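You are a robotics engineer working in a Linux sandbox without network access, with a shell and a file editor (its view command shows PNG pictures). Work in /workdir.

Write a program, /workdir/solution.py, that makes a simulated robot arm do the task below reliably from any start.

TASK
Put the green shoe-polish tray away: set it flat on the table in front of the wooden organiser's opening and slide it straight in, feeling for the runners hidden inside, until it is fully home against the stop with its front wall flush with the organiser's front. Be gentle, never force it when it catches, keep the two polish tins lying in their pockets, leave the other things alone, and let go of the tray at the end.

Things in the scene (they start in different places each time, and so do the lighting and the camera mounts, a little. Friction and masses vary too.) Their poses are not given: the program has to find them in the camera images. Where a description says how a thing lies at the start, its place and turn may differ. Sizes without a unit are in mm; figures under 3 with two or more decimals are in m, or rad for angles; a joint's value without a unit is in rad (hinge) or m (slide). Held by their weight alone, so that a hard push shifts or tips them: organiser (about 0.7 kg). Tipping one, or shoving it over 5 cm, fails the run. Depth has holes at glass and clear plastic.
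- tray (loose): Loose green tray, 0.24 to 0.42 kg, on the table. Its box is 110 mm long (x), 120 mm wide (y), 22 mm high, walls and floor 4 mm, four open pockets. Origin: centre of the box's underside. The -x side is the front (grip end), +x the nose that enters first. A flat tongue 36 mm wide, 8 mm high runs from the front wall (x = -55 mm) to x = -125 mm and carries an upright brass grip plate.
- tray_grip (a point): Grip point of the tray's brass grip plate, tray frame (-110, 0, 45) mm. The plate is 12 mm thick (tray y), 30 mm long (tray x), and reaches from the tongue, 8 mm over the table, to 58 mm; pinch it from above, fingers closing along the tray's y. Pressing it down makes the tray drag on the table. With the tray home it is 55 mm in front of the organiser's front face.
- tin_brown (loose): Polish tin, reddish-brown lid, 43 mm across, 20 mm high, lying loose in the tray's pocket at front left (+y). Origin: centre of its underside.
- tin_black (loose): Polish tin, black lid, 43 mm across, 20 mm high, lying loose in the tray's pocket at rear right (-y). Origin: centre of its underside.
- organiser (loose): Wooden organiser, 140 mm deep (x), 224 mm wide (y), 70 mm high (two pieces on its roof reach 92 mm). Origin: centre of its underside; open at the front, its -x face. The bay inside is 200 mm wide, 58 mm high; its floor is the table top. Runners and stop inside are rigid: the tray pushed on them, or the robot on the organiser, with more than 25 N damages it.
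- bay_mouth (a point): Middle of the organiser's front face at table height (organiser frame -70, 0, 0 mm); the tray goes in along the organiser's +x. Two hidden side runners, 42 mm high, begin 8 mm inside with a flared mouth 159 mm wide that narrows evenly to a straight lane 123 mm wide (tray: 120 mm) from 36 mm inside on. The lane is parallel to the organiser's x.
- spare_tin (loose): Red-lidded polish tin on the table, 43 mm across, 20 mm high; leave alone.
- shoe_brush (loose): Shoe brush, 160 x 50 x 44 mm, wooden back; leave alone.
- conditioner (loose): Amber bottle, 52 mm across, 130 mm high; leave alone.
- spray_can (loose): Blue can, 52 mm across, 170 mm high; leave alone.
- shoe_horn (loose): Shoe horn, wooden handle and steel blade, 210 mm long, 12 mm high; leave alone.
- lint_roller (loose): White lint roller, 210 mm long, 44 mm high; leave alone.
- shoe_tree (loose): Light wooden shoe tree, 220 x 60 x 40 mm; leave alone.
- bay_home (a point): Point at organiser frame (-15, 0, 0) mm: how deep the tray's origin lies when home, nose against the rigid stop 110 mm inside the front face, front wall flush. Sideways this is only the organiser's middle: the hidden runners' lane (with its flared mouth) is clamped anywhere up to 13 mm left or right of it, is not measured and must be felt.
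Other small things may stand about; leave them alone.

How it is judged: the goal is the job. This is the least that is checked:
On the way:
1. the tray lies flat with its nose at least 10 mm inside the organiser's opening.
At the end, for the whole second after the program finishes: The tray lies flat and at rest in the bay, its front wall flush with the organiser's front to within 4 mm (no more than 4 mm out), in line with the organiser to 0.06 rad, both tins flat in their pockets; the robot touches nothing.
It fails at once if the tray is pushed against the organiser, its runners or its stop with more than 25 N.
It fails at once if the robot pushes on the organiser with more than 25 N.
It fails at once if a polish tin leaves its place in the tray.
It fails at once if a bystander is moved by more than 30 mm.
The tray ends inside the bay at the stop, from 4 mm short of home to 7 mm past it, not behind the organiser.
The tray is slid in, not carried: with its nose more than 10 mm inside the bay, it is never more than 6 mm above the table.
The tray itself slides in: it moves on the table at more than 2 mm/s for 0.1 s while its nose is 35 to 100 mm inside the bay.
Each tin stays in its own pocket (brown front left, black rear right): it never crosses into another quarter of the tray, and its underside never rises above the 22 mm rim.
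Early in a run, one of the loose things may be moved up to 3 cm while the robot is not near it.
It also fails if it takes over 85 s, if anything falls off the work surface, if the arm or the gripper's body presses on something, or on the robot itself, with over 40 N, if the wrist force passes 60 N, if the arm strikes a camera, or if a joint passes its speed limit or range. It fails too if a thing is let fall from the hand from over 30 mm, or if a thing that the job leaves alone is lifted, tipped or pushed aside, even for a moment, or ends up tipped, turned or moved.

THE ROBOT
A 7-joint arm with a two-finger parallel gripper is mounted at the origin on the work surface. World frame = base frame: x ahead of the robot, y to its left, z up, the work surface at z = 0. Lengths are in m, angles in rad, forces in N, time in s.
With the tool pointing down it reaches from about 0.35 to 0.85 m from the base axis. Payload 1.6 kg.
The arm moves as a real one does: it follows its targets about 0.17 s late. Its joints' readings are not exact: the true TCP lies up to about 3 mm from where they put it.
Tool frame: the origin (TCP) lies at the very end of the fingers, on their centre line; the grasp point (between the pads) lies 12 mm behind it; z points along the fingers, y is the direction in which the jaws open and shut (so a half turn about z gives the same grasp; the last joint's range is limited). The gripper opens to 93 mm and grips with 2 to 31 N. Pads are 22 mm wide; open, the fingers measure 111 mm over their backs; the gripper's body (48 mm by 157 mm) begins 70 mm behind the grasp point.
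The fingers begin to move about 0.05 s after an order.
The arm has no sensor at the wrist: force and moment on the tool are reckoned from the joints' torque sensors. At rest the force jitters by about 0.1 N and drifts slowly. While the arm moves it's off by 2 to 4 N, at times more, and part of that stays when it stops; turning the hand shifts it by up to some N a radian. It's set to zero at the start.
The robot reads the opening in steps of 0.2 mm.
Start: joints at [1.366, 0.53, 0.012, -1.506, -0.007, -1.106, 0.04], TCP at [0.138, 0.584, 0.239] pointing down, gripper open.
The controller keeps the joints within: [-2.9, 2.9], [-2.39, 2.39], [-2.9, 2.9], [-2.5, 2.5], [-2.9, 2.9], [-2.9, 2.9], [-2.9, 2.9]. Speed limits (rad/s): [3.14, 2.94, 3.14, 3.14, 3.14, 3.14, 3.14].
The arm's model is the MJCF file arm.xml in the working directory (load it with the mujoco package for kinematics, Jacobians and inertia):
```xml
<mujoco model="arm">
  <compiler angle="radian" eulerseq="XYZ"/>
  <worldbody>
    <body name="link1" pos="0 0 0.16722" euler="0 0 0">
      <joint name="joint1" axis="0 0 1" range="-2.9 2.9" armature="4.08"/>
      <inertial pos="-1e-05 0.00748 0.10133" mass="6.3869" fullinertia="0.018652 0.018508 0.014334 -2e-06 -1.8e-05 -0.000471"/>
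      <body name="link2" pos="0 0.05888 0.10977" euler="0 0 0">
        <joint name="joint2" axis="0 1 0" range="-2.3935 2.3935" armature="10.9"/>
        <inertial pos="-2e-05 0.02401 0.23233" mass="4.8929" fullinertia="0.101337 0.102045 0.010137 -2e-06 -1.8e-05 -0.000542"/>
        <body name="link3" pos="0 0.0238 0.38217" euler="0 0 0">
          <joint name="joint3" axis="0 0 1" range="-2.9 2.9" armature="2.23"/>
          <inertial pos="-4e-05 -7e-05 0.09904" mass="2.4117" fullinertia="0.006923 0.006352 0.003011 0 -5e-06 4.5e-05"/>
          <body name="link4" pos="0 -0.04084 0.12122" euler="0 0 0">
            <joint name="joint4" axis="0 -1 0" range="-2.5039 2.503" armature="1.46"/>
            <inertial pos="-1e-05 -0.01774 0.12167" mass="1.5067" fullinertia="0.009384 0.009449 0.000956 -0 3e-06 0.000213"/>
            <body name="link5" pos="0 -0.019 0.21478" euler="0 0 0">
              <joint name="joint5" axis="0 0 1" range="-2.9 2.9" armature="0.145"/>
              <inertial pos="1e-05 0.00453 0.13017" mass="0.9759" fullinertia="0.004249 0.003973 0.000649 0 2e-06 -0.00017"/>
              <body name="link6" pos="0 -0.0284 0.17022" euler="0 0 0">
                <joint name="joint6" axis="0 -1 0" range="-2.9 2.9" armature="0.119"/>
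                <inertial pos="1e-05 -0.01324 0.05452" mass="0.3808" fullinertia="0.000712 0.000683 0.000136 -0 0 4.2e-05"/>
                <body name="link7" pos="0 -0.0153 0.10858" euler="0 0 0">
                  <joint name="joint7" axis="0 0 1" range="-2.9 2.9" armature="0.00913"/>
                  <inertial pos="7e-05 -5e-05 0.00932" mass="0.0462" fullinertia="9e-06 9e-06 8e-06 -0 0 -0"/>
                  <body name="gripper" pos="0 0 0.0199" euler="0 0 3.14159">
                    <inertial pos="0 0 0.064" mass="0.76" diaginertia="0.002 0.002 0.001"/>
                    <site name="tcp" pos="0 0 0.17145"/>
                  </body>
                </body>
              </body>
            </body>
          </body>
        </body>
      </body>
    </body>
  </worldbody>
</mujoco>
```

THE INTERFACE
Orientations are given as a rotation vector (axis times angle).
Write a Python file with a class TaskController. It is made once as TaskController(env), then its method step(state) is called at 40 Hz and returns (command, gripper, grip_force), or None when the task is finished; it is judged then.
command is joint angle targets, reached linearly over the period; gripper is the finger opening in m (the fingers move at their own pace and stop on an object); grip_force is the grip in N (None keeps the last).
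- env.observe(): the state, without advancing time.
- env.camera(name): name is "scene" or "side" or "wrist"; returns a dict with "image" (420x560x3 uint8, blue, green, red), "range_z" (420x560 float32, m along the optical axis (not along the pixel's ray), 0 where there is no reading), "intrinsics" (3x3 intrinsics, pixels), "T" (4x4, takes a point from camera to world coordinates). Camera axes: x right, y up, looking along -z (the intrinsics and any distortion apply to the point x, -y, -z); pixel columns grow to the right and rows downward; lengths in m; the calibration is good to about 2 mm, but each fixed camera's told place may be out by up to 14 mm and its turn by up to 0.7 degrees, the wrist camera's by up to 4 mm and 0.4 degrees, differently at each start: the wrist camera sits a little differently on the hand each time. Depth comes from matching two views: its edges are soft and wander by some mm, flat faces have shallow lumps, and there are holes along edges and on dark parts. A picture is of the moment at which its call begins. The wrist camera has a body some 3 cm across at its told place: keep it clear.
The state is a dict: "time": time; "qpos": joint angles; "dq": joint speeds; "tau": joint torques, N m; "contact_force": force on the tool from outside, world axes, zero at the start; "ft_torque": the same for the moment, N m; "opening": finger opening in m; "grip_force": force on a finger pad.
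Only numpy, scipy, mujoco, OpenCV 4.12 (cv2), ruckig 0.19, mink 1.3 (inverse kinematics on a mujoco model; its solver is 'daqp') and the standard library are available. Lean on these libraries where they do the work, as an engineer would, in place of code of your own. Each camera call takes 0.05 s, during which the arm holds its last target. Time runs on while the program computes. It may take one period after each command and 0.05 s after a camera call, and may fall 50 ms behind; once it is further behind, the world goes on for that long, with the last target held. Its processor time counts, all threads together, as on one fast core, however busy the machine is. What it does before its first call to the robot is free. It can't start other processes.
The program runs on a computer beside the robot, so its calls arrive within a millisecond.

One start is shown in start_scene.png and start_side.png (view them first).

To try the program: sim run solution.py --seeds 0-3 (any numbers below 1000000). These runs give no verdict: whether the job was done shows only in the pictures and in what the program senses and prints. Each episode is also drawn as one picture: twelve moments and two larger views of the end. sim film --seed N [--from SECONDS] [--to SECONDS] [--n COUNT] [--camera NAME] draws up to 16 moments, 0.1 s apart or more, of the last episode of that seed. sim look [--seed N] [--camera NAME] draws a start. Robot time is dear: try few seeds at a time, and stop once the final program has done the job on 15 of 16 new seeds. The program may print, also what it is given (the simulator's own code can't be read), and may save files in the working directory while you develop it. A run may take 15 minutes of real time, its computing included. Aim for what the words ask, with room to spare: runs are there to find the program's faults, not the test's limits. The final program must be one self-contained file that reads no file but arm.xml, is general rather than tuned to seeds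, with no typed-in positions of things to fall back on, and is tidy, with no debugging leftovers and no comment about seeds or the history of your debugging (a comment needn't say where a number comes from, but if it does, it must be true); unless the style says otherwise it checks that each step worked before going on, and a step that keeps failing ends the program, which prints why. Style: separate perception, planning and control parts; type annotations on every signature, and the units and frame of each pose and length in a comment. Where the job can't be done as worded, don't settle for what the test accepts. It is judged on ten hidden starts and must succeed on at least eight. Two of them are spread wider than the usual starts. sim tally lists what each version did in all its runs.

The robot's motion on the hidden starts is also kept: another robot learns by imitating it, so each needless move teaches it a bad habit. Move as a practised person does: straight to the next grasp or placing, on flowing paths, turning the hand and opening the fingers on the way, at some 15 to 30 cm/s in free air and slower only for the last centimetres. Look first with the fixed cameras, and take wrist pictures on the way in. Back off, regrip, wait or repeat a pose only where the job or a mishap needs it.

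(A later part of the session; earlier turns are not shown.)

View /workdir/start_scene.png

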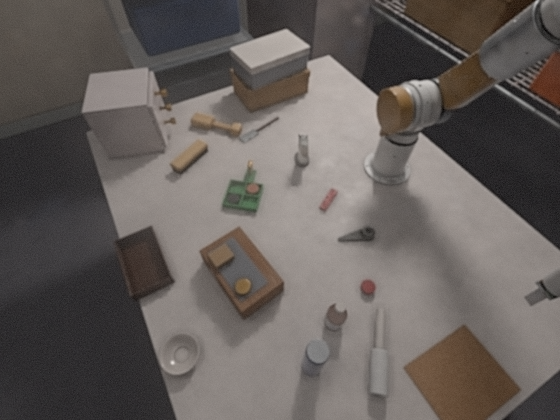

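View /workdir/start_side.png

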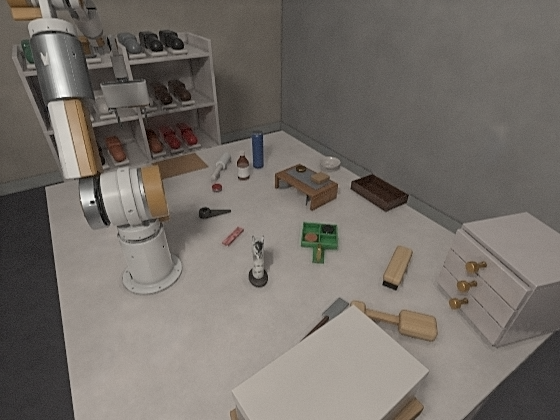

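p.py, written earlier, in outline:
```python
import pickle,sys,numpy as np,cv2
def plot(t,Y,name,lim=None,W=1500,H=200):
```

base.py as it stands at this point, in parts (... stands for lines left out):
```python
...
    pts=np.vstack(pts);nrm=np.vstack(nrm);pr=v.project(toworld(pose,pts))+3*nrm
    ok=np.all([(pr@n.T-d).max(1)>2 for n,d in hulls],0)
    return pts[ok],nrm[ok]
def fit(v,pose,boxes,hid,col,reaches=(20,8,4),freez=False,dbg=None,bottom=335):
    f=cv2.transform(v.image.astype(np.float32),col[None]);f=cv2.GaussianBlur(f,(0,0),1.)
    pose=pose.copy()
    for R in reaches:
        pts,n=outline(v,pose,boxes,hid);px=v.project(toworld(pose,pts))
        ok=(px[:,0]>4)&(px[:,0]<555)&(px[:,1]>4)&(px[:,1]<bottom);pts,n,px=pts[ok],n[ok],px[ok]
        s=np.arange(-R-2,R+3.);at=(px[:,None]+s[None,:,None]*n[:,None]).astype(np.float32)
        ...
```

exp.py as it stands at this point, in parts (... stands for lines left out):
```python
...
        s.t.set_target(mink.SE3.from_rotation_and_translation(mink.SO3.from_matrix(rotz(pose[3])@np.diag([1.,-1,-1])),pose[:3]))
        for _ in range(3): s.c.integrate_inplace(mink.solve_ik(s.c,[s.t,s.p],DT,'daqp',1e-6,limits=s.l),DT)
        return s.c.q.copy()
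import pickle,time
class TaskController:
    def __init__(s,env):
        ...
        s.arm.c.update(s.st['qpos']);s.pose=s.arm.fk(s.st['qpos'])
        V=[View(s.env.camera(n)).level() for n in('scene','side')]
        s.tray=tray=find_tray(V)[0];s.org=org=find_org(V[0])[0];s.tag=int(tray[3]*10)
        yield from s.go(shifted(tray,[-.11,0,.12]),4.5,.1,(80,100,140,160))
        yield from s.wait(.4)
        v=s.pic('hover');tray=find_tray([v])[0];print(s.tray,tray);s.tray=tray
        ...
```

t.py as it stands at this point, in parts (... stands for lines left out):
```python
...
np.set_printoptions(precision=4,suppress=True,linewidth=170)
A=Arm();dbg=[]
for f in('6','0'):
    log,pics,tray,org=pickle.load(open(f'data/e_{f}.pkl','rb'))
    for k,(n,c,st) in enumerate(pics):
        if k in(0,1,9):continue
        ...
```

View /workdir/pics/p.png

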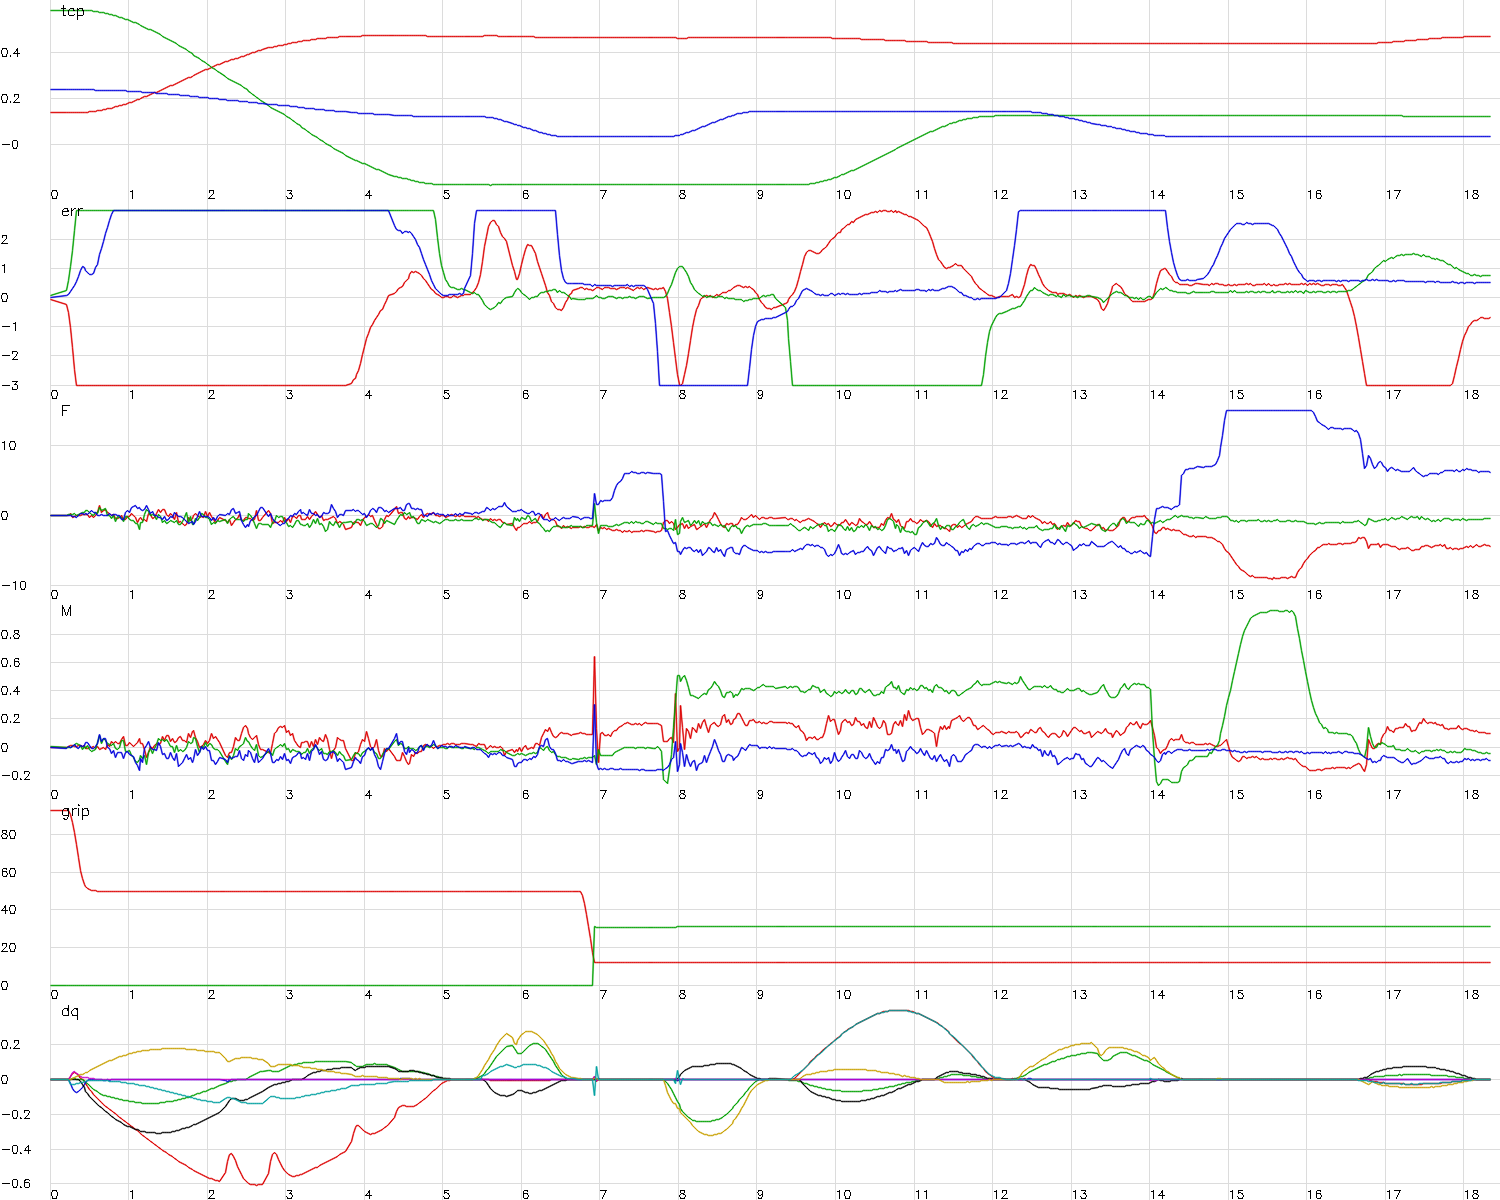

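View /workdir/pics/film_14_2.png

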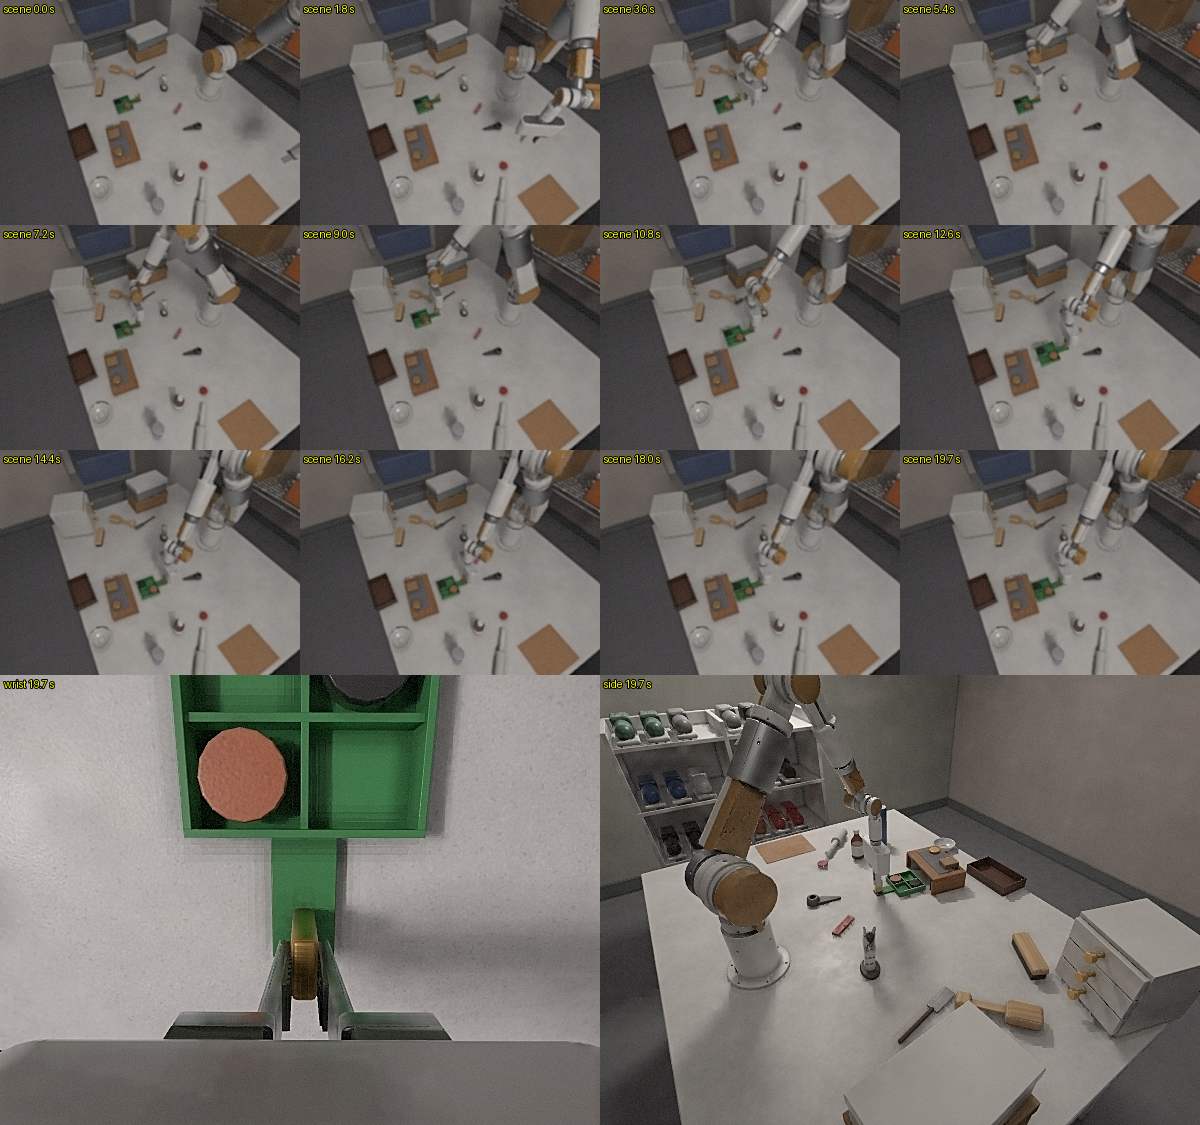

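```bash
cd /workdir; python - <<'E'
b=open('base.py').read()
b=b.replace("f=cv2.transform(v.image.astype(np.float32),col[None]);f=cv2.GaussianBlur(f,(0,0),1.)","im=v.image.astype(np.float32);f=100*cv2.transform(im,col[None])/(cv2.transform(im,np.ones((1,3))/3)+15);f=cv2.GaussianBlur(f,(0,0),1.)")
open('base.py','w').write(b)
e=open('exp.py').read();e=e[e.index('import pickle,time'):e.index("        yield from s.go(shifted(tray,[-.11,0,.12])")]
e+='''        org=fit(V[0],org,ORG,[],WOOD,(5,3,3),bottom=415)[0];print('scene',org)
        yield from s.go(shifted(org,[-.16,0,.24]),2.8,.05,(100,))
        yield from s.wait(.2)
        r=fit(s.pic('org').level(),org,ORG,[],WOOD);print('wrist',r);s.org=org=r[0]
        yield from s.go(shifted(tray,[-.11,0,.14]),2)
        v=s.pic('hover').level();tray=fit(v,find_tray([v])[0],TRAY,TRAY_HID,GREEN)[0];s.tray=tray;s.op=.035
        yield from s.go(shifted(tray,[-.108,0,.018]),1.2)
        yield from s.wait(.2);s.op=0
        yield from s.wait(.3)
        def inhand(n):
            h=s.arm.fk(s.env.observe()['qpos']);p=fit(s.pic(n),shifted(h,[.108,0,-.018]),TRAY,TRAY_HID,GREEN,freez=True)[0]
            print(n,np.r_[rotz(-h[3])@(p[:3]-h[:3]),p[3]-h[3]].round(4),s.st['opening'])
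        inhand('grip')
        yield from s.go(s.pose+[0,0,.11,0],1.2);inhand('up')
        yield from s.go(shifted(org,[-.07-.015-.163,0,.128]),2.)
        yield from s.go(s.pose-[0,0,.11,0],1.5)
        yield from s.wait(.2);s.f=3;yield from s.wait(.4);inhand('set')
        for i in range(150):
            s.pose=shifted(s.pose,[.02*DT,0,0]);yield
            if i%15==14:inhand(f'd{(i+1)*.5-15}')
            if np.linalg.norm(s.st['contact_force'][:2])>10:break
        yield from s.wait(.4)
        print(fit(s.pic('end','scene').level(),s.org0,ORG,[],WOOD,(5,3,3),bottom=415)[0]-s.org0)
'''
e=e.replace("print('scene',org)","print('scene',org);s.org0=org")
open('exp.py','w').write(b+e)
E
sim run exp.py --seeds 1-2; python p.py data/e_6.pkl; cp pics/p.png pics/p1.png; python p.py data/e_0.pkl
```

View /workdir/pics/p.png

View /workdir/pics/w.png

```text
seed 1: ran (18.38 s, 0.08 s of it while the program computed)
  peaks (forces smoothed over 0.04 s; joint_speed as a share of its limit): {'wrist_N': 6.74, 'joint_speed': 0.31}
  printed:
    scene [0.71376349 0.08488092 0.         0.16694901]
    wrist (array([0.73048314, 0.07895123, 0.        , 0.16989097]), np.float64(0.67), 129, np.float64(0.89))
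    grip [ 0.1074  0.0023 -0.0196 -0.0009] 0.011843999999999999
    up [ 1.074e-01  2.400e-03 -2.060e-02  1.000e-04] 0.011843999999999999
    set [ 0.1074  0.0025 -0.0197  0.0003] 0.012032
    d-7.5 [ 0.1071  0.0026 -0.0193  0.0023] 0.012032
    d0.0 [ 0.1072  0.0027 -0.0192  0.0024] 0.012032
    d7.5 [ 0.1071  0.0027 -0.0192  0.0021] 0.012032
    d15.0 [ 0.1071  0.0027 -0.0192  0.0023] 0.012032
    d22.5 [ 0.107   0.0027 -0.0192  0.0021] 0.012032
    d30.0 [ 0.1069  0.0024 -0.019  -0.0014] 0.012032
    d37.5 [ 0.1066  0.0002 -0.0189 -0.0212] 0.012407999999999999
    d45.0 [ 0.1066 -0.0005 -0.0191 -0.0271] 0.012407999999999999
    d52.5 [ 0.1065 -0.0005 -0.0191 -0.0279] 0.012407999999999999
    d60.0 [ 0.1066 -0.0006 -0.0191 -0.0288] 0.012407999999999999
    [ 0.02455496 -0.0079046   0.         -0.00893091]
    data/e_6.pkl
seed 2: ran (18.41 s, 0.11 s of it while the program computed)
  peaks (forces smoothed over 0.04 s; joint_speed as a share of its limit): {'wrist_N': 6.72, 'joint_speed': 0.2}
  printed:
    scene [ 0.69525104  0.08868346  0.         -0.16672423]
    wrist (array([ 0.71115336,  0.09442953,  0.        , -0.17388346]), np.float64(1.0), 131, np.float64(0.24))
    grip [ 0.1105 -0.0029 -0.0254 -0.0018] 0.011843999999999999
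    up [ 0.1101 -0.0033 -0.0266 -0.0075] 0.011843999999999999
    set [ 0.1106 -0.0037 -0.0253 -0.0134] 0.012032
    d-7.5 [ 0.1099 -0.0036 -0.0247 -0.0094] 0.012032
    d0.0 [ 0.1118 -0.0042 -0.0245 -0.0367] 0.012032
    d7.5 [ 0.1119 -0.0043 -0.0244 -0.0362] 0.012032
    d15.0 [ 0.1118 -0.0043 -0.0244 -0.0375] 0.012032
    d22.5 [ 0.1117 -0.0043 -0.0244 -0.0364] 0.012032
    d30.0 [ 0.1115 -0.0042 -0.0244 -0.0329] 0.012032
    d37.5 [ 0.112  -0.0037 -0.0243 -0.0308] 0.012032
    d45.0 [ 0.1113 -0.0033 -0.0245 -0.0195] 0.012032
    d52.5 [ 0.1112 -0.0032 -0.0245 -0.0184] 0.012032
    d60.0 [ 0.11   -0.0026 -0.0246  0.0008] 0.012032
    [0.01367972 0.0101036  0.         0.0052174 ]
    data/e_0.pkl
seed 1 drawn, picture: /workdir/pics/film_16_1.png
seed 2 drawn, picture: /workdir/pics/film_16_2.png
2 run
```

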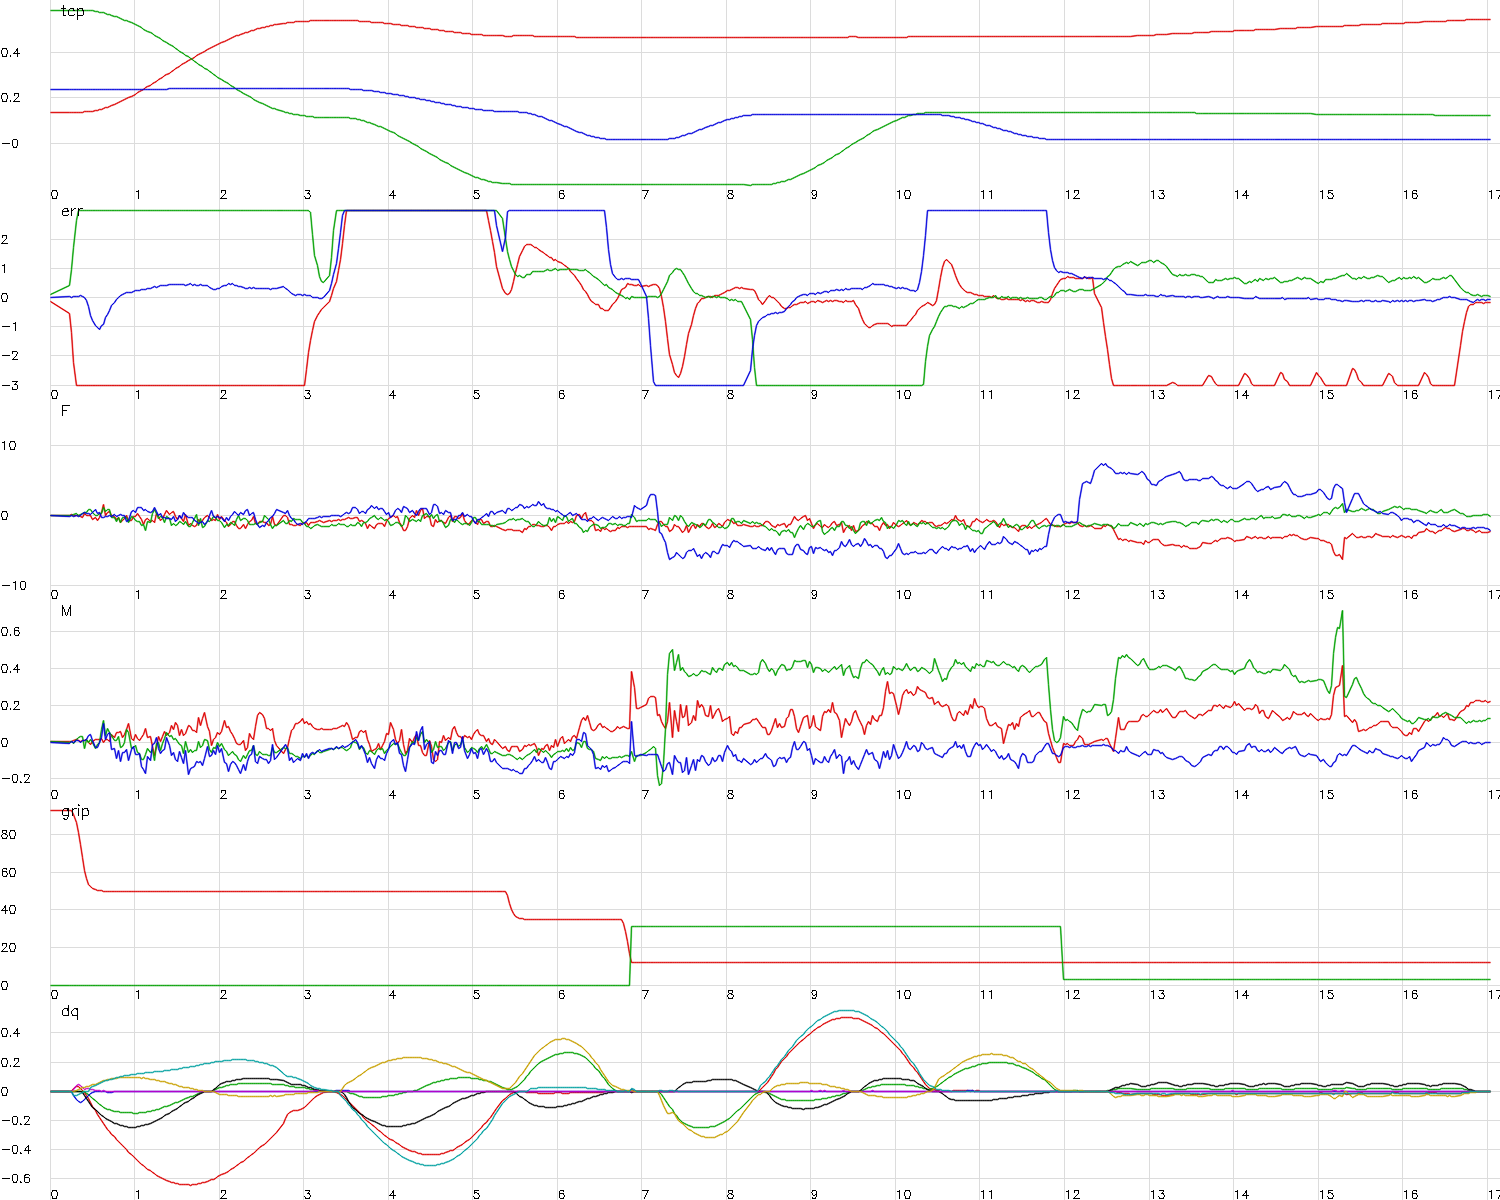

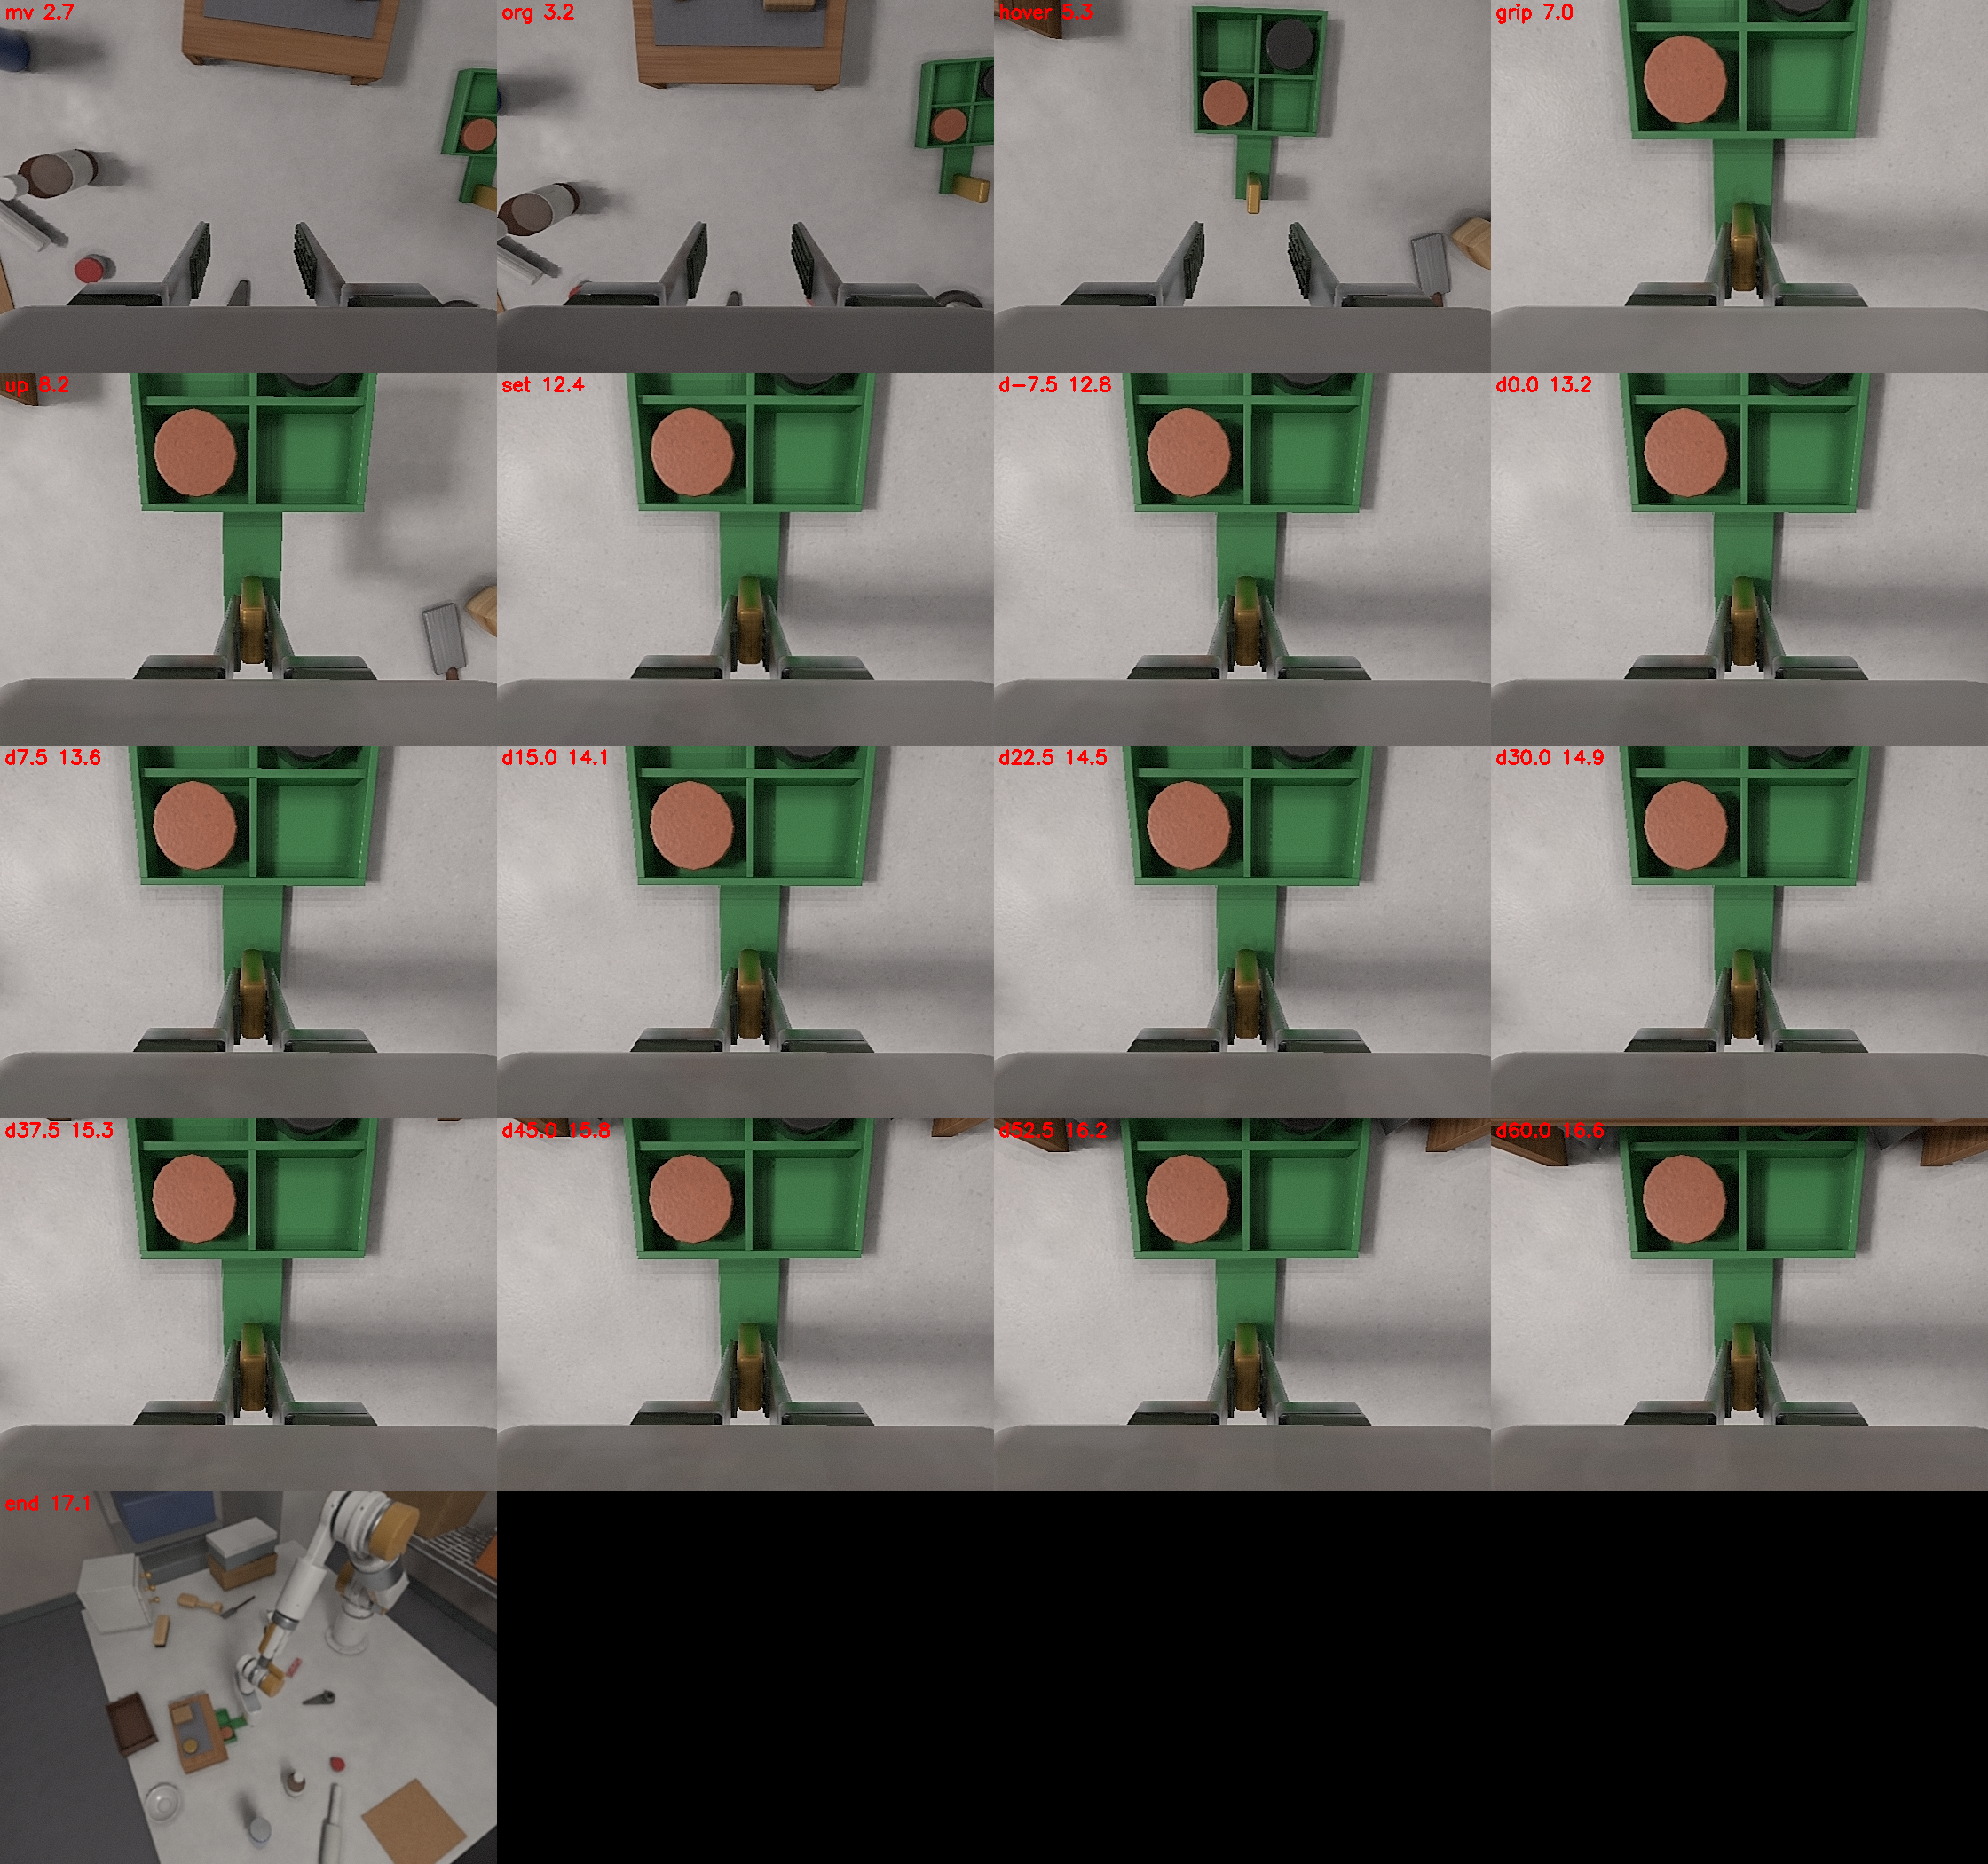

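View /workdir/pics/p1.png

```bash
cd /workdir; python - <<'E'
b=open('base.py').read()
b=b.replace("f=100*cv2.transform(im,col[None])/(cv2.transform(im,np.ones((1,3))/3)+15);f=cv2.GaussianBlur(f,(0,0),1.)","lin=cv2.GaussianBlur(cv2.transform(im,col[None]),(0,0),1.);rat=cv2.GaussianBlur(np.clip(100*lin/(cv2.GaussianBlur(cv2.transform(im,np.ones((1,3))/3),(0,0),1.)+15),12,28),(0,0),1.)*2")
b=b.replace("        pts,n=outline(v,pose,boxes,hid);","        f=lin if R<=2 else rat\n        pts,n=outline(v,pose,boxes,hid);").replace("reaches=(20,8,4)","reaches=(20,6,2)")
open('base.py','w').write(b)
E
cat > t.py <<'E'
from base import *
import pickle,time
from p import sheet
np.set_printoptions(precision=4,suppress=True,linewidth=170)
A=Arm();dbg=[];F=[]
def feat(v,col):
    im=cv2.GaussianBlur(v.image.astype(np.float32),(0,0),1);r=im@col/(im.mean(2)+15);return cv2.applyColorMap(np.clip(r*510,0,255).astype(np.uint8),cv2.COLORMAP_TURBO)
for f in('6','0'):
    log,pics,tray,org=pickle.load(open(f'data/e_{f}.pkl','rb'))
    for k,(n,c,st) in enumerate(pics[:-1]):
        v=View(c);h=A.fk(st['qpos'])
        if k<2: print(fit(v.level(),org,ORG,[],WOOD,dbg=dbg if k else None))
        if k==1:F.append(feat(v,WOOD))
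        if k<3:continue
        r2=fit(v,shifted(h,[.108,0,-.018]),TRAY,TRAY_HID,GREEN,freez=True,dbg=dbg if k==15 else None)
        rel=lambda p:np.r_[rotz(-h[3])@(p[:3]-h[:3]),p[3]-h[3]]
        print(n,v.plane(),rel(r2[0]),*r2[1:])
    F+=[feat(v,WOOD),feat(v,GREEN),feat(View(pics[-1][1]),WOOD)]
sheet([np.hstack(dbg[:2]),np.hstack(dbg[2:]),np.hstack(F[:4]),np.hstack(F[4:])],'pics/w.png',1)
E
python t.py
```

View /workdir/pics/w.png

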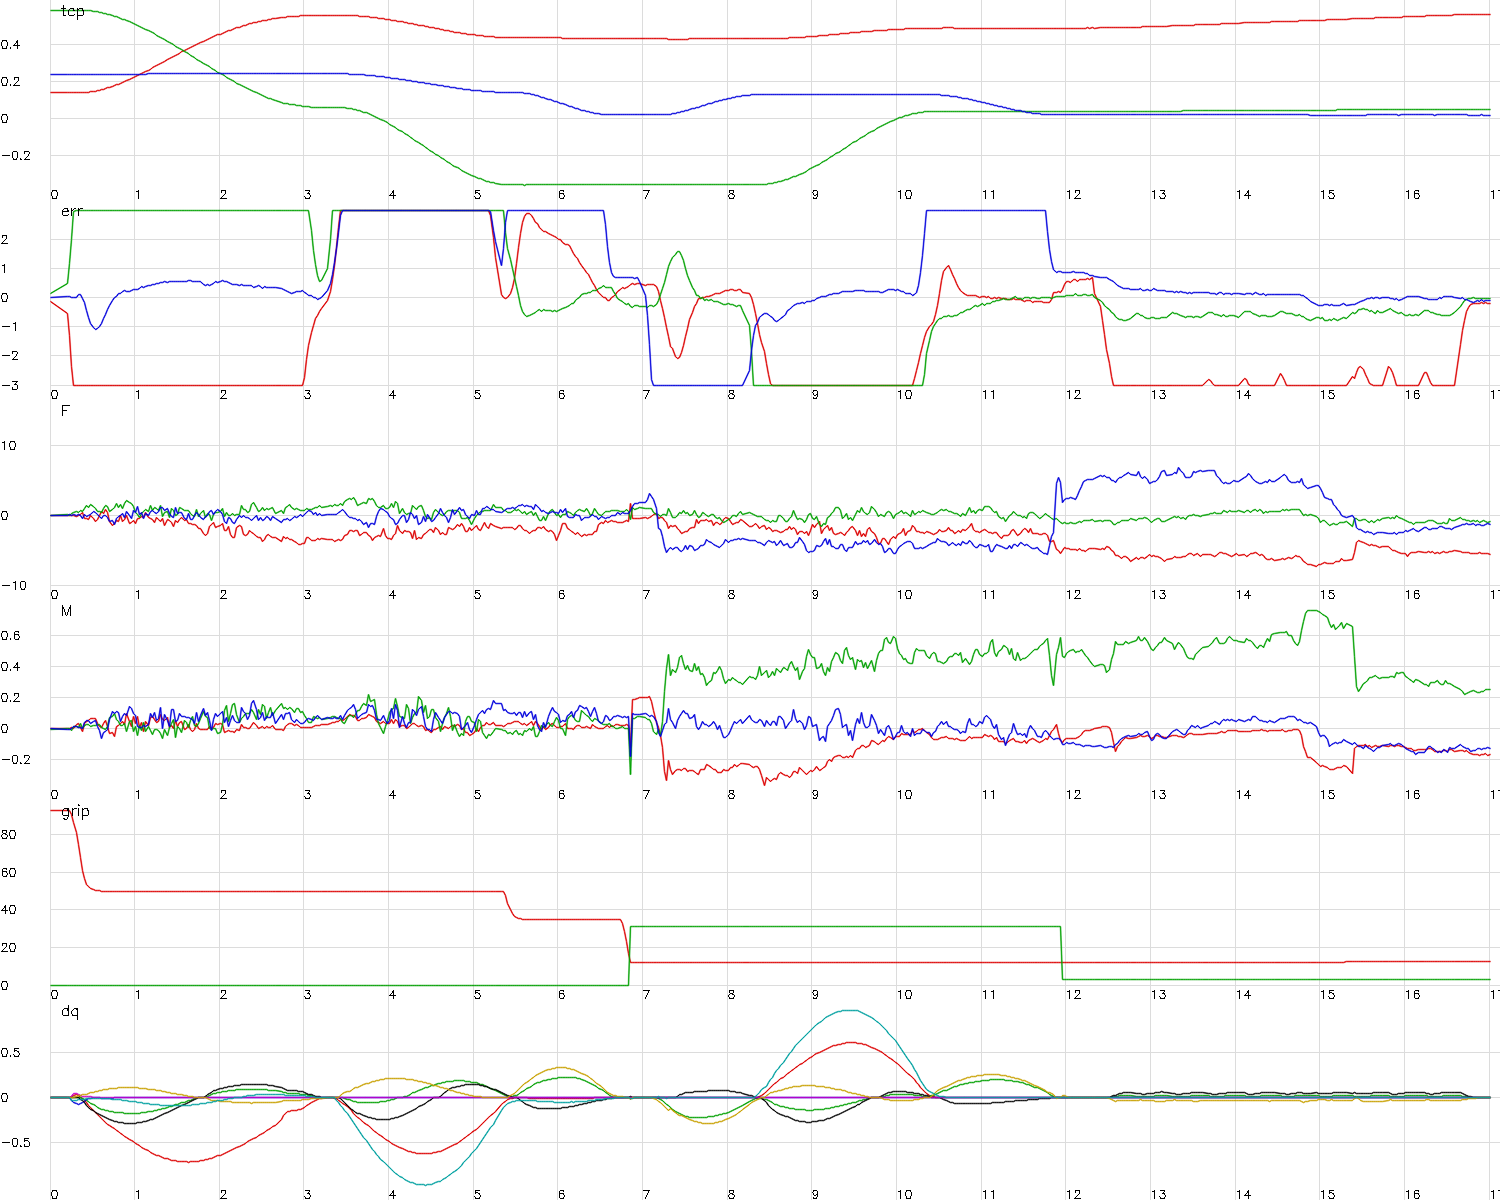

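```text
(array([0.7296, 0.0798, 0.    , 0.1723]), np.float64(0.8), 128, np.float64(0.26))
(array([0.7299, 0.0791, 0.    , 0.1737]), np.float64(0.75), 130, np.float64(0.69))
grip [ 0.0009  0.0045 -0.0001] [ 0.1074  0.0024 -0.0195 -0.0016] 1.0 206 -0.0
up [-0.0025  0.0024 -0.0007] [ 0.1074  0.0025 -0.0204 -0.0003] 1.0 204 0.01
set [-0.      0.0017 -0.    ] [ 0.1073  0.0026 -0.0195  0.0005] 1.0 206 -0.0
d-7.5 [-0.0007  0.0018 -0.0001] [ 0.107   0.0027 -0.0191  0.0022] 1.0 207 -0.01
d0.0 [-0.0001  0.002  -0.0001] [ 0.1071  0.0028 -0.0191  0.0024] 1.0 207 -0.01
d7.5 [-0.0001  0.0019 -0.0001] [ 0.107   0.0028 -0.0191  0.0024] 1.0 207 -0.0
d15.0 [ 0.0004  0.002  -0.0001] [ 0.107   0.0028 -0.019   0.0026] 1.0 207 -0.0
d22.5 [-0.0004  0.002  -0.0002] [ 0.107   0.0028 -0.019   0.0025] 1.0 207 -0.0
d30.0 [ 0.0001  0.0021 -0.0002] [ 0.1068  0.0024 -0.0188 -0.0007] 1.0 207 -0.0
d37.5 [ 0.0003  0.002  -0.0002] [ 0.1066  0.0003 -0.0187 -0.0206] 1.0 207 -0.01
d45.0 [ 0.0007  0.0022 -0.0002] [ 0.1065 -0.0004 -0.0189 -0.0267] 1.0 207 -0.02
d52.5 [ 0.0024  0.0024 -0.0001] [ 0.1065 -0.0004 -0.019  -0.0274] 1.0 207 -0.03
d60.0 [ 0.0033  0.0025 -0.0001] [ 0.1065 -0.0006 -0.0189 -0.0284] 1.0 207 -0.01
(array([ 0.712 ,  0.0938,  0.    , -0.1774]), np.float64(0.82), 120, np.float64(0.19))
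(array([ 0.7118,  0.0948,  0.    , -0.1766]), np.float64(0.77), 131, np.float64(0.39))
grip [ 0.0013 -0.0026 -0.0014] [ 0.1108 -0.0008 -0.0205  0.002 ] 1.0 201 -0.0
up [-0.0024 -0.0007 -0.0021] [ 0.1105 -0.0012 -0.0216 -0.002 ] 1.0 201 -0.01
set [ 0.0002 -0.0042 -0.0014] [ 0.1107 -0.0014 -0.0205 -0.0033] 1.0 201 0.01
d-7.5 [ 0.0005 -0.0043 -0.0014] [ 0.1103 -0.0014 -0.0199 -0.0037] 1.0 202 0.01
d0.0 [ 0.0003 -0.0043 -0.0014] [ 0.1103 -0.0013 -0.0199 -0.0035] 1.0 201 -0.0
d7.5 [ 0.0004 -0.0041 -0.0014] [ 0.1103 -0.0013 -0.0198 -0.0037] 1.0 201 -0.02
d15.0 [ 0.0002 -0.0039 -0.0015] [ 0.1103 -0.0013 -0.0199 -0.0037] 1.0 201 -0.01
d22.5 [ 0.0006 -0.0041 -0.0015] [ 0.1103 -0.0013 -0.0198 -0.0037] 1.0 201 -0.02
d30.0 [ 0.0001 -0.004  -0.0015] [ 0.1103 -0.0013 -0.0199 -0.0037] 1.0 201 -0.02
d37.5 [ 0.001  -0.004  -0.0015] [ 0.1103 -0.0007 -0.0198  0.0042] 1.0 202 0.0
d45.0 [ 0.0015 -0.0042 -0.0015] [ 0.1103 -0.0005 -0.0198  0.0052] 1.0 202 -0.01
d52.5 [ 0.0028 -0.0043 -0.0014] [ 0.1103 -0.0004 -0.0198  0.0057] 1.0 202 0.0
d60.0 [ 0.0029 -0.0043 -0.0014] [ 0.1103 -0.0003 -0.0199  0.0062] 0.99 202 -0.0
```

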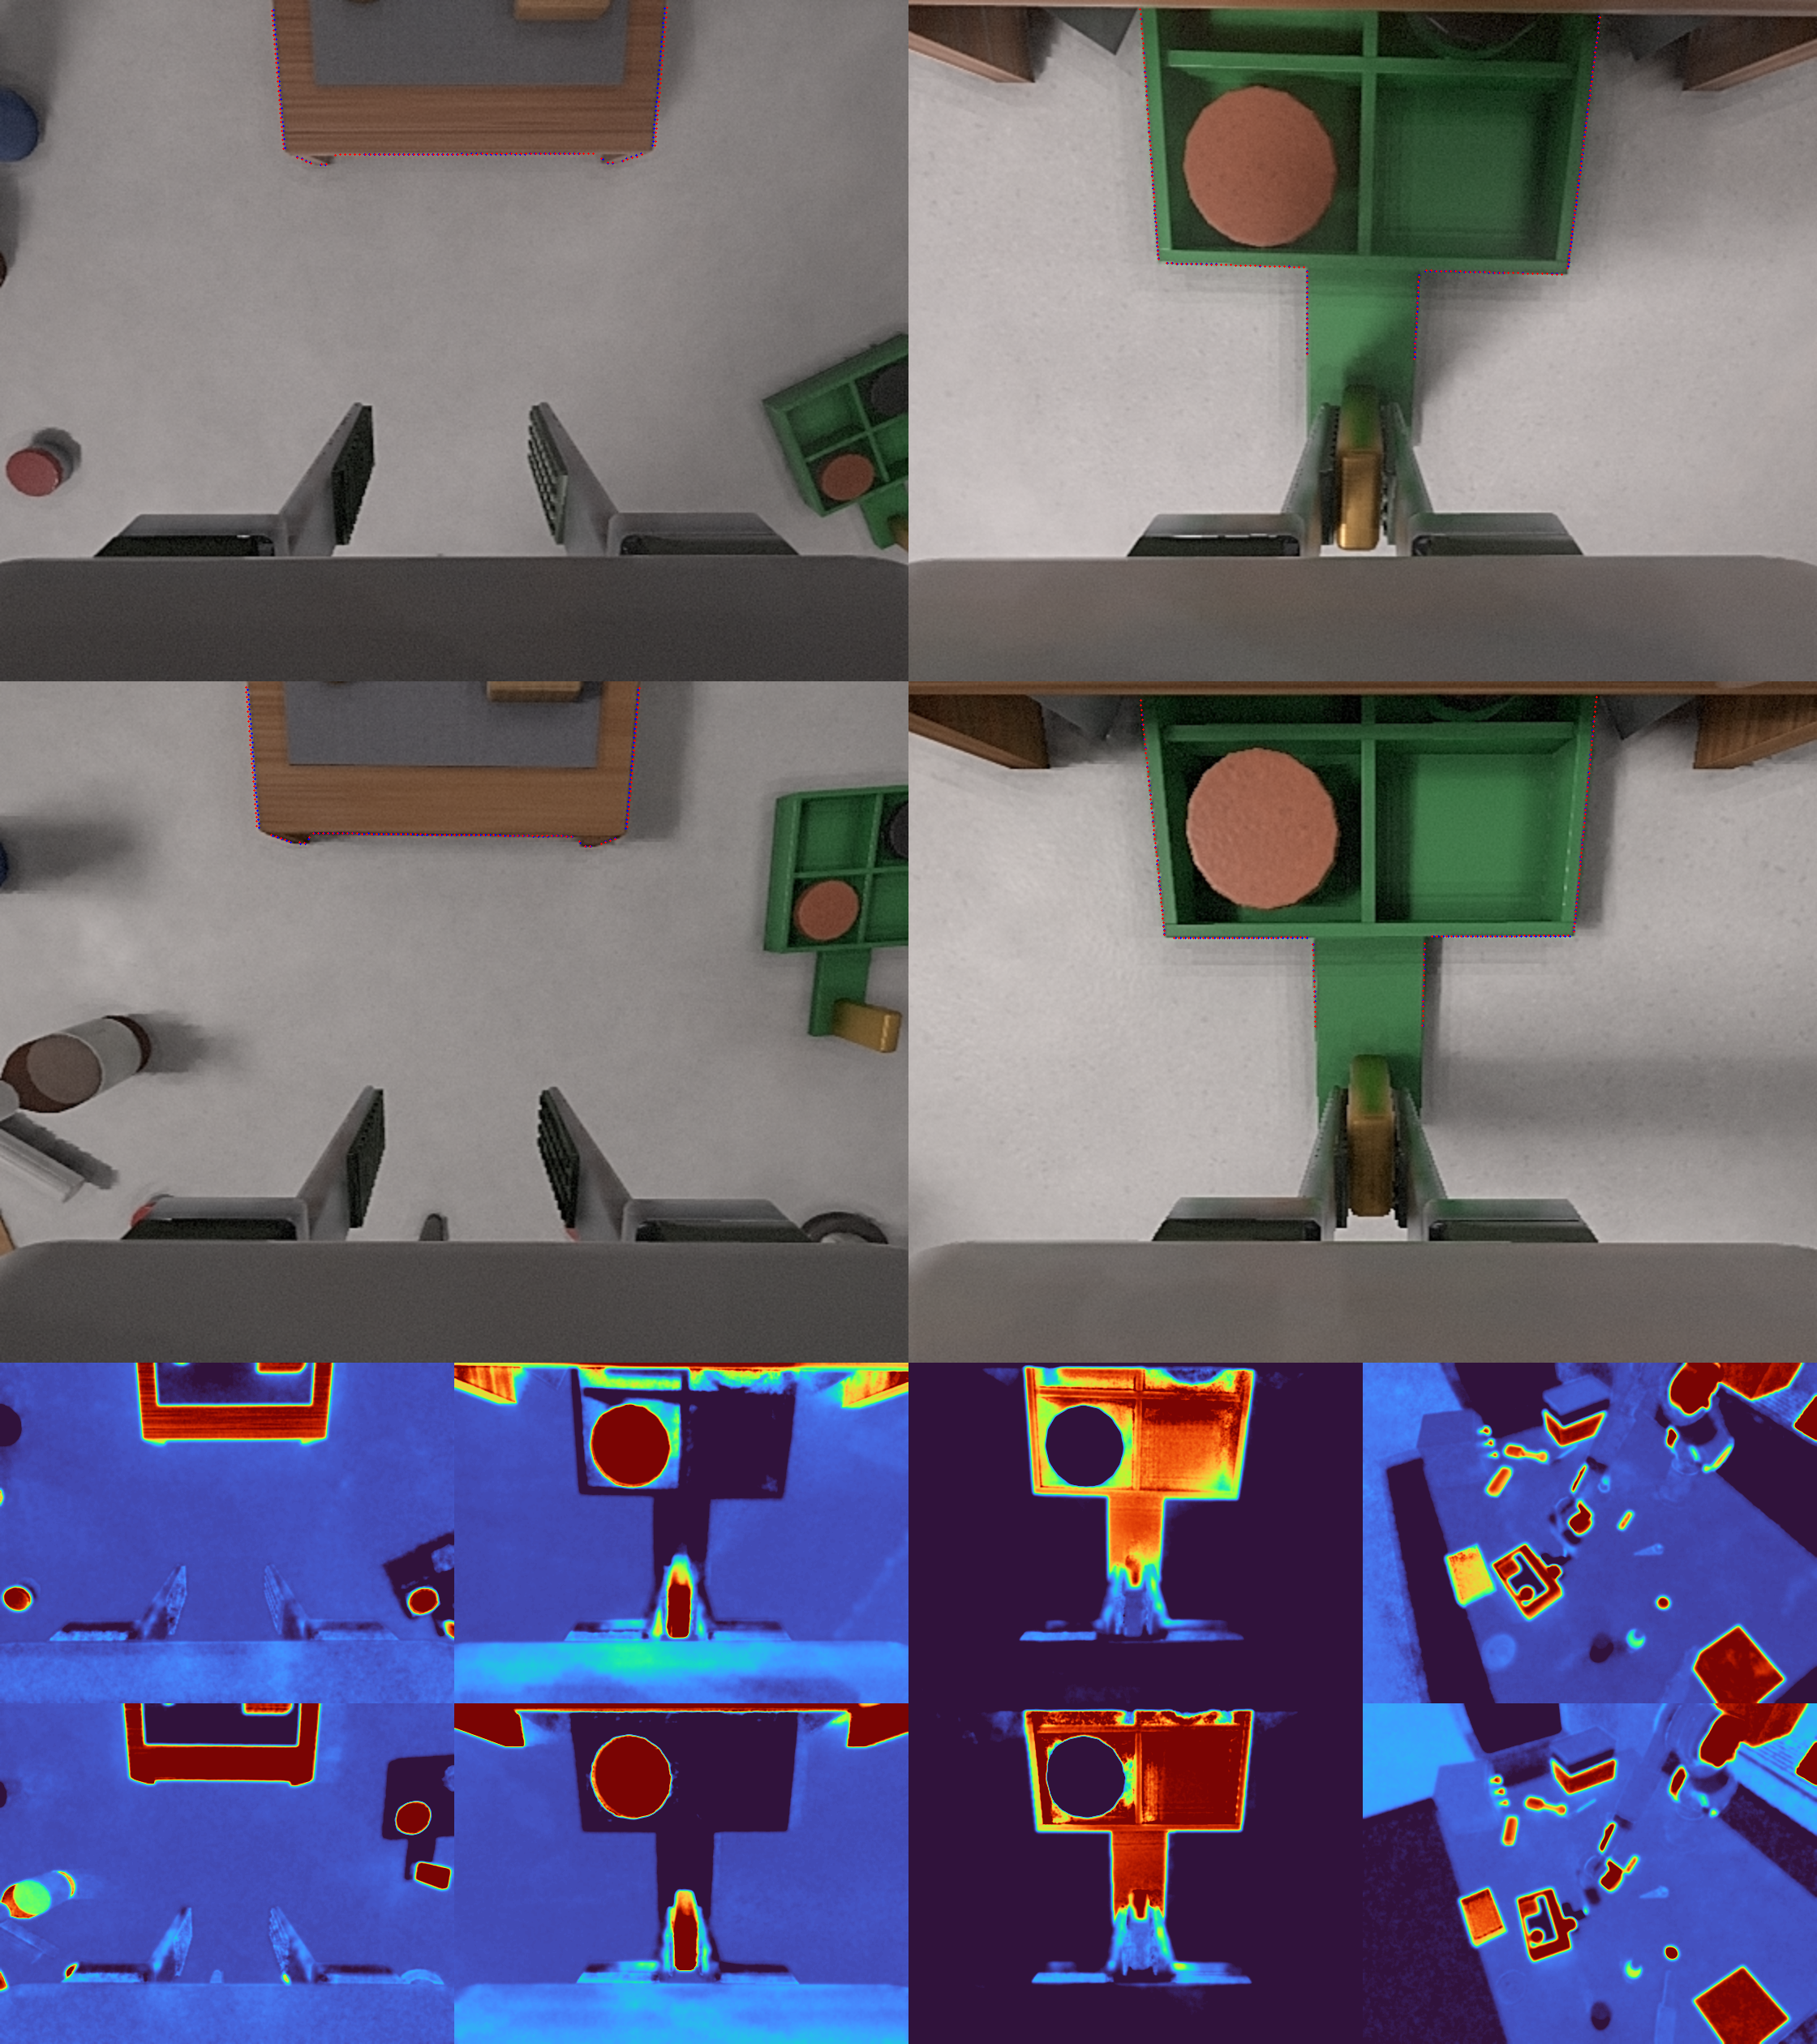

